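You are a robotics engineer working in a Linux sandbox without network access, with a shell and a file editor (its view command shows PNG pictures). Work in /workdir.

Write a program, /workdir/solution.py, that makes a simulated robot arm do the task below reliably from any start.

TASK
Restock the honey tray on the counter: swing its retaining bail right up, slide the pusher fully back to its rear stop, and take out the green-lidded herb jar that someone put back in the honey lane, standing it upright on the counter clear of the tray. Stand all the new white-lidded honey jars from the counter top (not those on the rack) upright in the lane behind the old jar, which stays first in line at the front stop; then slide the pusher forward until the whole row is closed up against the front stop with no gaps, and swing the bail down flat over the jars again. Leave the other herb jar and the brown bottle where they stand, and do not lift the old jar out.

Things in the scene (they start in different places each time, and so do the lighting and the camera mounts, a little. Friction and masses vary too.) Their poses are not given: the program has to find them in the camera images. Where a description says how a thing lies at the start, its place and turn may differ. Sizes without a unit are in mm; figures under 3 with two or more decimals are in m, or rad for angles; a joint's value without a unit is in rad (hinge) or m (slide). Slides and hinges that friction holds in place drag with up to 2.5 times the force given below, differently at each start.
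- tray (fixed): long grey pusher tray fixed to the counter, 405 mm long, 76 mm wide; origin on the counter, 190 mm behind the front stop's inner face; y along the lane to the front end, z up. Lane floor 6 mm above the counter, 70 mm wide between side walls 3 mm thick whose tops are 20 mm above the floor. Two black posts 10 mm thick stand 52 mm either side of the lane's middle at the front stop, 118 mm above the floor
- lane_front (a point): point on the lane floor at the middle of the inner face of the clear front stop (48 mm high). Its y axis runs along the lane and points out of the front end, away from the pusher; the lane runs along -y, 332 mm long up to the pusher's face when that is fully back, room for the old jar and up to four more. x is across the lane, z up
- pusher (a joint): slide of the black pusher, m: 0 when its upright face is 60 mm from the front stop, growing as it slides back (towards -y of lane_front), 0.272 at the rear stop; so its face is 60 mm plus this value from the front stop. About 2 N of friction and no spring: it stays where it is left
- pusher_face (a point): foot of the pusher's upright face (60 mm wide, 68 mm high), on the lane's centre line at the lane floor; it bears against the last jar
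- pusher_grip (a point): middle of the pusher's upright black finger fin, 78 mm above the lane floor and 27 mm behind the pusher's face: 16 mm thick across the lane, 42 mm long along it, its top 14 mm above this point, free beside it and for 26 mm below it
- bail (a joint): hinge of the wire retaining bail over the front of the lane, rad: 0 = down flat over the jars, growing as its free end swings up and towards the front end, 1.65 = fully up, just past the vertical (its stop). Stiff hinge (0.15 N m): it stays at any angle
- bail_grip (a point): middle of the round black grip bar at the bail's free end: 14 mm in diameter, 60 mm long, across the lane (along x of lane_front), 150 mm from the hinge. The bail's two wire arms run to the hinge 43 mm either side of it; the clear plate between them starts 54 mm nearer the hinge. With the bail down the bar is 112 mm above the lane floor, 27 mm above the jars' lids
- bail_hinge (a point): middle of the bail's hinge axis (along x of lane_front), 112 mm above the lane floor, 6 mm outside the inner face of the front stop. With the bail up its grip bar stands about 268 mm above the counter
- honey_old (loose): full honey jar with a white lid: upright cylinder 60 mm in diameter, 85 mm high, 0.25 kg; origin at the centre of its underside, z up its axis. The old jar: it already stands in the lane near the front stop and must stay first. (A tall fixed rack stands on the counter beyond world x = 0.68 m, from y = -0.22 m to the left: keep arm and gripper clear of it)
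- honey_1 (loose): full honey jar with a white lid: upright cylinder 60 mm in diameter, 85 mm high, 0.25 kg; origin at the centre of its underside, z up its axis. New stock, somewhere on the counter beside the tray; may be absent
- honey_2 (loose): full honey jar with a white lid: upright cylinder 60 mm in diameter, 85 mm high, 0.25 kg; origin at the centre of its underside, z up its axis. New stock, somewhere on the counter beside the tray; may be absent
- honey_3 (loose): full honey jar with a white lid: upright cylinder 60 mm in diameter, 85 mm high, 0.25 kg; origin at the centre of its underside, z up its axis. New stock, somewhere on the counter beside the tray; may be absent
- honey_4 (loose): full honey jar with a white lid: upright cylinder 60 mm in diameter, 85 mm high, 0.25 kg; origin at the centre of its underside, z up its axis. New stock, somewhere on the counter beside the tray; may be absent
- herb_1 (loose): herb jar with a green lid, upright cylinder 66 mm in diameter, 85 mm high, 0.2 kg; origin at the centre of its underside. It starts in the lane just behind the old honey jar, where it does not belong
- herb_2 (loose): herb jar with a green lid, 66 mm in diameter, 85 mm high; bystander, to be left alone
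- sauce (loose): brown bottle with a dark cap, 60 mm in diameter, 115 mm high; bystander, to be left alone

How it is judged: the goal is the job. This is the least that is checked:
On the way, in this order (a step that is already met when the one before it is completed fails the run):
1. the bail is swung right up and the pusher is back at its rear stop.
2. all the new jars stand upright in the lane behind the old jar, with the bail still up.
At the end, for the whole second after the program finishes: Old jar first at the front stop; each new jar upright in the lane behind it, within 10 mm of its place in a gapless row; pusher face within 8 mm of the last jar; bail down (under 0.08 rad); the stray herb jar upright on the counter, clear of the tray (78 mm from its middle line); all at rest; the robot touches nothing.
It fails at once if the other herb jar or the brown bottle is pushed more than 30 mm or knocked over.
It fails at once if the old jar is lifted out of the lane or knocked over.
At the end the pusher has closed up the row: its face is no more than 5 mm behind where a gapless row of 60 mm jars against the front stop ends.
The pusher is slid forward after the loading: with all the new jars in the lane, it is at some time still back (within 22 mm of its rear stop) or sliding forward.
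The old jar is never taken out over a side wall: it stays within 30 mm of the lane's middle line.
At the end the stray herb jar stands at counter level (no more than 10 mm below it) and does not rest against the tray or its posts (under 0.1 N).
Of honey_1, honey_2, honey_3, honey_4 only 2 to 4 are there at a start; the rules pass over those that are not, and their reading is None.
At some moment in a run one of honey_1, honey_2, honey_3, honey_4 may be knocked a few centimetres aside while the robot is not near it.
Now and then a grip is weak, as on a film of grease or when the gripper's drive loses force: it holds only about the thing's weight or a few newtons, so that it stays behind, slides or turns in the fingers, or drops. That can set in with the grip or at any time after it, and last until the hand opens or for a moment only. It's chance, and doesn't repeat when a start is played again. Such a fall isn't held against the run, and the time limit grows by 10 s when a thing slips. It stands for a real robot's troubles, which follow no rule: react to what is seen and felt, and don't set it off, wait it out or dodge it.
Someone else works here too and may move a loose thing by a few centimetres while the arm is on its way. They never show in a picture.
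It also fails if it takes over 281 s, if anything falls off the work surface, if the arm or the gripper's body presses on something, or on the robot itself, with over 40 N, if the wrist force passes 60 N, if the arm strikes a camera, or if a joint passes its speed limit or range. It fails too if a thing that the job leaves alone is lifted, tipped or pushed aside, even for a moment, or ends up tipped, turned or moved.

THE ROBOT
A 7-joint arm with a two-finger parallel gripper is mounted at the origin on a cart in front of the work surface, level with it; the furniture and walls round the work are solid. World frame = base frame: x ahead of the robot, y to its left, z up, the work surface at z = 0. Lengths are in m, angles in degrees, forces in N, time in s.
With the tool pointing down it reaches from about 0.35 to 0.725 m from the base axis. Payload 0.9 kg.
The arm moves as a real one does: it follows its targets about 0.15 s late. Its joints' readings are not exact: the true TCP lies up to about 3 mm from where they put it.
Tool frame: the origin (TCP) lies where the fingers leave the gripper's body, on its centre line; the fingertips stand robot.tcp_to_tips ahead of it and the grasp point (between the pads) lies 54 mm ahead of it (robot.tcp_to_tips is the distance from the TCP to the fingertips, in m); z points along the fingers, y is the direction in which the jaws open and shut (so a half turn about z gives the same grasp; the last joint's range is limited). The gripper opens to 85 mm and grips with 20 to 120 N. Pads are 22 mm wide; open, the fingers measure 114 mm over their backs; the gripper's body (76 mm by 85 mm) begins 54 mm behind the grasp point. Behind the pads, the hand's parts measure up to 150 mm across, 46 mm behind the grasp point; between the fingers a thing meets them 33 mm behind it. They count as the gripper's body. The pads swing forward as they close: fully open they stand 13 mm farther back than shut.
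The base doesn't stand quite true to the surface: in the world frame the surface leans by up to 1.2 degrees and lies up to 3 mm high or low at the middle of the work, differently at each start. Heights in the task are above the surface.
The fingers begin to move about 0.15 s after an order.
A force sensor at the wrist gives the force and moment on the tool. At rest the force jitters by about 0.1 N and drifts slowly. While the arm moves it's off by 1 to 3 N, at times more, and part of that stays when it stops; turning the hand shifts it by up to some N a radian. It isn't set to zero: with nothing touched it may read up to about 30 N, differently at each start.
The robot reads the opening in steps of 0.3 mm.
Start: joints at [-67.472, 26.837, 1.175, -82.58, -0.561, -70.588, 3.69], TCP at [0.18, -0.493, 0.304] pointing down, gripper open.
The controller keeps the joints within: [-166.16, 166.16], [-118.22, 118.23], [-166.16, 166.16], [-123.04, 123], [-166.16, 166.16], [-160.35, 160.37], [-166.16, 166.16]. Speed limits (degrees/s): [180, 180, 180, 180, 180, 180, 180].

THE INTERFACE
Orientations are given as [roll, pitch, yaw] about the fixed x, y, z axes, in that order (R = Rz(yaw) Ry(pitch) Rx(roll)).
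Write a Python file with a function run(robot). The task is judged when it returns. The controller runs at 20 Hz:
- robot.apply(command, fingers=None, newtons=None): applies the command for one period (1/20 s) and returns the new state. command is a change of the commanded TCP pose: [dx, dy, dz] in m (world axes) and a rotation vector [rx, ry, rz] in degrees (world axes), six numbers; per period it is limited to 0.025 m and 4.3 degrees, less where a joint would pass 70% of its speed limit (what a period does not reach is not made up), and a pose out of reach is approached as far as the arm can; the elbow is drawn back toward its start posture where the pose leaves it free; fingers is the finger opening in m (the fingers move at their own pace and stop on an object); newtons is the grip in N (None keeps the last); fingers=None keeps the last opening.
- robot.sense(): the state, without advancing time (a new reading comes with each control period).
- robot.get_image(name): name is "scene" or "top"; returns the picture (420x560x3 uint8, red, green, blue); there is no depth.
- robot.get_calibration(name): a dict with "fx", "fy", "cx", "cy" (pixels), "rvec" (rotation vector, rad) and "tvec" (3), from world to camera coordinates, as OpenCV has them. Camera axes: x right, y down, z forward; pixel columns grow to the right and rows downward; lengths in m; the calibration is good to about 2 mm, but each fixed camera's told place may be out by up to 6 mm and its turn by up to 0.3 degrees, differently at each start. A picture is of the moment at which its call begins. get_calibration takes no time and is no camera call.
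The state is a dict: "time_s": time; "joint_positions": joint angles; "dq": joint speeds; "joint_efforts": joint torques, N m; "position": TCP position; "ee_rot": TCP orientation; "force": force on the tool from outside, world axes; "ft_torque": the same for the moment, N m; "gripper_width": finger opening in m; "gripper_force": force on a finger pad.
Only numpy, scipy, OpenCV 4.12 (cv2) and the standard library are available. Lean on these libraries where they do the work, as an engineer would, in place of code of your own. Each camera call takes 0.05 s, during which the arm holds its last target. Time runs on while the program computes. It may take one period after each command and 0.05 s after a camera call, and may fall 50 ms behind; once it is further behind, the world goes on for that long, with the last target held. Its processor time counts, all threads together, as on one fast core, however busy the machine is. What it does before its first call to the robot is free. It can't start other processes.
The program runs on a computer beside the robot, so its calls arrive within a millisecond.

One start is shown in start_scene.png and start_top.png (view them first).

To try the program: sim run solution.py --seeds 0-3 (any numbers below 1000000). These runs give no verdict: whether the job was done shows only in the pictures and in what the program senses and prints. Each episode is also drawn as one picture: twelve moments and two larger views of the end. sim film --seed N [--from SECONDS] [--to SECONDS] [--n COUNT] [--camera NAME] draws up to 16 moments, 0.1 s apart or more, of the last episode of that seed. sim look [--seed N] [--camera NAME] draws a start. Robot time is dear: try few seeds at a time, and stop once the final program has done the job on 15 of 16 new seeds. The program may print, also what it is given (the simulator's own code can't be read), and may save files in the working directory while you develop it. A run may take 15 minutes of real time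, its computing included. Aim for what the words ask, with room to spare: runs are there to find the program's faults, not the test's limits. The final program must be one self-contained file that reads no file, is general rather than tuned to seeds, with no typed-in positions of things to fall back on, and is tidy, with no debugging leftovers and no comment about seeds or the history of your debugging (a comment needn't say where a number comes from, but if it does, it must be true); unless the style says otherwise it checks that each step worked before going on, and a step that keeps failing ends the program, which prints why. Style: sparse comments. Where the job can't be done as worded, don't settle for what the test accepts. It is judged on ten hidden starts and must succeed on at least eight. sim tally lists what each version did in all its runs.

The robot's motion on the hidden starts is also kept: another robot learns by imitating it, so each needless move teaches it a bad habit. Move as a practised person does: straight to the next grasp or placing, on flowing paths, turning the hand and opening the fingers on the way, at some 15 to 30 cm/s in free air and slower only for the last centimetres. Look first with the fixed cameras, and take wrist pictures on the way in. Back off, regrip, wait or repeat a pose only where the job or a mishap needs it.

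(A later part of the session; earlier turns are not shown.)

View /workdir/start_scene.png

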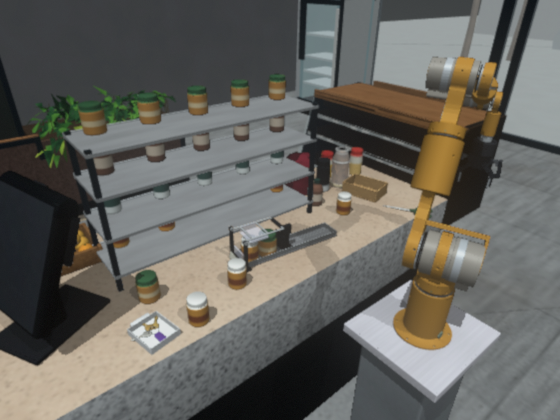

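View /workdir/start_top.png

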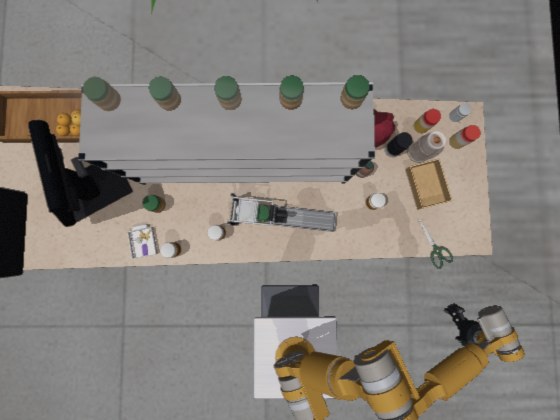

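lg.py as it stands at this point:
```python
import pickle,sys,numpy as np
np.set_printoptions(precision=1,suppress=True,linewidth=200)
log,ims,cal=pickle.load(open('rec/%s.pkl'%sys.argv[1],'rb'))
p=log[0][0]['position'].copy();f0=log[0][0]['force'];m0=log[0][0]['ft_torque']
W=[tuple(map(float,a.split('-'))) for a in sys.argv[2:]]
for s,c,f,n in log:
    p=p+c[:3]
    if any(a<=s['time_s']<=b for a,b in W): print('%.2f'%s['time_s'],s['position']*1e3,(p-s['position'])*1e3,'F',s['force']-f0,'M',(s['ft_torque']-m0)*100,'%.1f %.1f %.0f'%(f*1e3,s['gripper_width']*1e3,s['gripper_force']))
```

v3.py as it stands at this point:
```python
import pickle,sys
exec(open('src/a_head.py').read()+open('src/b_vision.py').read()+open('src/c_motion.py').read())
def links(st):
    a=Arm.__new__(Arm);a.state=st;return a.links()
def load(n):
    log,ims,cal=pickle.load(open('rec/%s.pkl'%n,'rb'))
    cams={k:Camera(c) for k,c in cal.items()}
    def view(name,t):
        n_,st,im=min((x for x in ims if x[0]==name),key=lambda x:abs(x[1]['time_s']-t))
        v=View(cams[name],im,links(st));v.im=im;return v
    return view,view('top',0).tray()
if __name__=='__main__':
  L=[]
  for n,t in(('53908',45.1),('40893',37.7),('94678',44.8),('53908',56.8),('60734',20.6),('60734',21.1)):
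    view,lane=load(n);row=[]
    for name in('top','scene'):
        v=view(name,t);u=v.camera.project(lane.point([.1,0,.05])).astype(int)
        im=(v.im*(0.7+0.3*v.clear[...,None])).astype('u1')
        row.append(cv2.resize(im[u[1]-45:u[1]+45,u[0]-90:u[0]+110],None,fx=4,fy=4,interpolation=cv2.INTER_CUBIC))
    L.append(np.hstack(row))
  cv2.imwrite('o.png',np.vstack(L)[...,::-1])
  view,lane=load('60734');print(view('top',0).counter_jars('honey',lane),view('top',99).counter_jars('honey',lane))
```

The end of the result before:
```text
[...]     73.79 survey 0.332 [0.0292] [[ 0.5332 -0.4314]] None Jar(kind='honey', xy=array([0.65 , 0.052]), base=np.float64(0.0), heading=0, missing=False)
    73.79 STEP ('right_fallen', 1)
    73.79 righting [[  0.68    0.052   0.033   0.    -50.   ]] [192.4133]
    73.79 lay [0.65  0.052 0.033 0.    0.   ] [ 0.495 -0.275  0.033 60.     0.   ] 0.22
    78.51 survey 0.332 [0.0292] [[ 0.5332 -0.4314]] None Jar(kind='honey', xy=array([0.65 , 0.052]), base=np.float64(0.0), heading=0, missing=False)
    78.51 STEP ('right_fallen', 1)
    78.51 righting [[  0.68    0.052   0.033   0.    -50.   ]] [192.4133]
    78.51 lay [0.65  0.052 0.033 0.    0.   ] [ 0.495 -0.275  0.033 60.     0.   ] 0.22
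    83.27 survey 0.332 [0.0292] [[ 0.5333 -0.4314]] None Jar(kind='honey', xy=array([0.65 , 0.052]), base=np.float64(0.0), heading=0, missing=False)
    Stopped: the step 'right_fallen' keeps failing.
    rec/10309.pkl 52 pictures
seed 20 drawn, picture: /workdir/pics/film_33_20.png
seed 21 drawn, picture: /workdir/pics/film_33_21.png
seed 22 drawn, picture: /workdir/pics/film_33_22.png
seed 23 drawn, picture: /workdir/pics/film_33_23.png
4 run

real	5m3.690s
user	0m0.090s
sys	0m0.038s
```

```bash
cd /workdir; cat > v6.py <<'E'
exec(open('v3.py').read().split("if __name__")[0])
L=[]
for a in sys.argv[1:]:
    n,t=a.split(':');t=float(t)
    view,lane=load(n);row=[]
    for name in('top','scene'):
        v=view(name,t);u=v.camera.project(lane.point([.12,0,.05])).astype(int)
        im=(v.im*(0.7+0.3*v.clear[...,None])).astype('u1')
        row.append(cv2.resize(im[u[1]-55:u[1]+45,u[0]-110:u[0]+110],None,fx=4,fy=4,interpolation=cv2.INTER_CUBIC))
    L.append(np.hstack(row))
cv2.imwrite('o.png',np.vstack(L)[...,::-1])
E
python3 v6.py 28293:42.8 10309:19.5 10309:41.3 10309:68.6 64347:19.6; python3 lg.py 10309 70.5-72 | cut -c1-130
```

View /workdir/o.png

```text
70.54 [547.3  49.7 224.6] [ 35.2   2.  -11.8] F [-1.  -0.8  0.5] M [-3.3 -6.9  4. ] 85.0 84.9 0
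70.59 [558.8  49.8 221.4] [ 35.2   2.5 -12.3] F [-0.4 -0.4 -0.3] M [-4.2 -7.1  3.6] 85.0 84.9 0
70.64 [570.3  50.4 218.1] [ 34.9   2.6 -13.1] F [ 0.   0.2 -1.1] M [-6.7 -7.8  4.2] 85.0 84.9 0
70.69 [581.8  51.2 214.5] [ 34.6   2.3 -14.2] F [-0.3  1.4  0.3] M [-4.6 -6.4  7.4] 85.0 84.9 0
70.74 [593.2  52.1 210.7] [ 33.9   2.  -15.8] F [ 0.1 -0.1  0.1] M [-2.8 -5.8  7.4] 85.0 84.9 0
70.79 [604.4  53.1 206.4] [ 31.6   1.5 -17.3] F [ 0.1 -0.1 -0.1] M [-3.3 -7.   7.9] 85.0 84.9 0
70.84 [615.3  54.1 201.6] [ 27.4   0.9 -18.6] F [-0.4  0.1 -0.4] M [-1.6 -9.1  7.6] 85.0 84.9 0
70.89 [625.2  54.7 196.1] [ 21.7   0.5 -19.6] F [ 0.1  0.7 -0.2] M [-3.5 -9.1  8.1] 85.0 84.9 0
70.94 [633.4  55.1 190.1] [ 14.7   0.1 -21.6] F [-0.5  0.2 -0.3] M [ -6.2 -10.   10.7] 85.0 84.9 0
70.99 [639.3  55.4 183.5] [  8.8  -0.2 -23.9] F [ 0.9 -0.3  0.1] M [ -4.7 -14.6  11.6] 85.0 84.9 0
71.04 [642.5  55.5 176.2] [  5.7  -0.3 -23.5] F [-0.6 -0.   0.4] M [-2.  -8.3 11.2] 85.0 84.9 0
71.09 [644.6  55.6 168.5] [  3.5  -0.4 -20.7] F [-1.1  0.2 -0.9] M [-4.1 -2.4 10.8] 85.0 84.9 0
71.14 [646.7  55.8 161.8] [  1.4  -0.6 -17. ] F [0.  0.3 0.2] M [-2.3 -7.7  9.9] 85.0 84.9 0
71.19 [647.7  55.9 156. ] [  0.4  -0.7 -12.7] F [ 0.2  0.5 -0.4] M [-5.2 -5.6 10.3] 85.0 84.9 0
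71.24 [647.9  55.8 151.2] [ 0.3 -0.5 -9.3] F [ 0.2 -0.1 -0.2] M [-2.8 -5.3 10.6] 85.0 84.9 0
71.29 [647.9  55.6 147.8] [ 0.3 -0.3 -7.2] F [-0.4 -0.1 -0.2] M [-2.9 -6.  11.2] 85.0 84.9 0
71.34 [648.   55.4 145.5] [ 0.1 -0.2 -6.3] F [-0.2  0.4 -0.4] M [-3.5 -4.5 11.6] 85.0 84.9 0
71.39 [648.1  55.3 143.8] [-0.   0.  -5.9] F [-0.6  0.3 -0.1] M [-3.5 -5.6 12.2] 85.0 84.9 0
71.44 [648.3  55.1 142.3] [-0.2  0.1 -5.8] F [ 0.1  0.3 -0.2] M [-3.6 -5.6 11.2] 85.0 84.9 0
71.49 [648.3  55.1 140.8] [-0.2  0.2 -5.6] F [0.3 0.1 0.1] M [-4.1 -5.  10.2] 85.0 84.9 0
71.54 [648.7  55.  140.1] [-0.6  0.3 -6.2] F [-3.1  1.1 13. ] M [-23.7 -20.8   9. ] 85.0 84.9 0
71.59 [649.5  54.8 140. ] [-0.6  0.1  0.1] F [-3.1  0.6 12.1] M [-20.1 -19.6   8.7] 85.0 84.9 0
71.64 [649.9  54.8 140. ] [-0.9  0.1  1.3] F [-3.7  1.6 15.6] M [-22.4 -20.5   8.6] 85.0 84.9 0
71.69 [650.   54.7 140. ] [-1.1  0.2  4. ] F [-2.4  1.8 14.8] M [-20.7 -28.3  12.9] 85.0 84.9 0
71.74 [649.8  54.7 140.1] [-0.9  0.2  8.6] F [1.5 0.3 6.5] M [-16.7 -31.1  13.5] 85.0 84.9 0
71.79 [648.6  54.6 140.3] [ 0.3  0.3 15. ] F [-0.3  0.1 -0.6] M [-3.2 -4.8 10.7] 85.0 84.9 0
71.84 [647.2  54.5 142. ] [ 1.7  0.4 21.9] F [-1.   0.3 -1.7] M [-4.7 -3.4 11.9] 85.0 84.9 0
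71.89 [646.7  54.5 146.4] [ 1.4  0.4 25.8] F [-0.8  0.4 -1.8] M [-3.1 -4.5 10.3] 85.0 84.9 0
71.94 [647.   54.5 153.7] [-2.5  0.2 25.4] F [ 0.1  0.6 -0.8] M [-4.5 -6.7 10.6] 85.0 84.9 0
71.99 [647.1  54.5 162.3] [-9.1 -0.1 23.6] F [0.6 1.  0.2] M [-3.2 -8.8 11.2] 85.0 84.9 0
```

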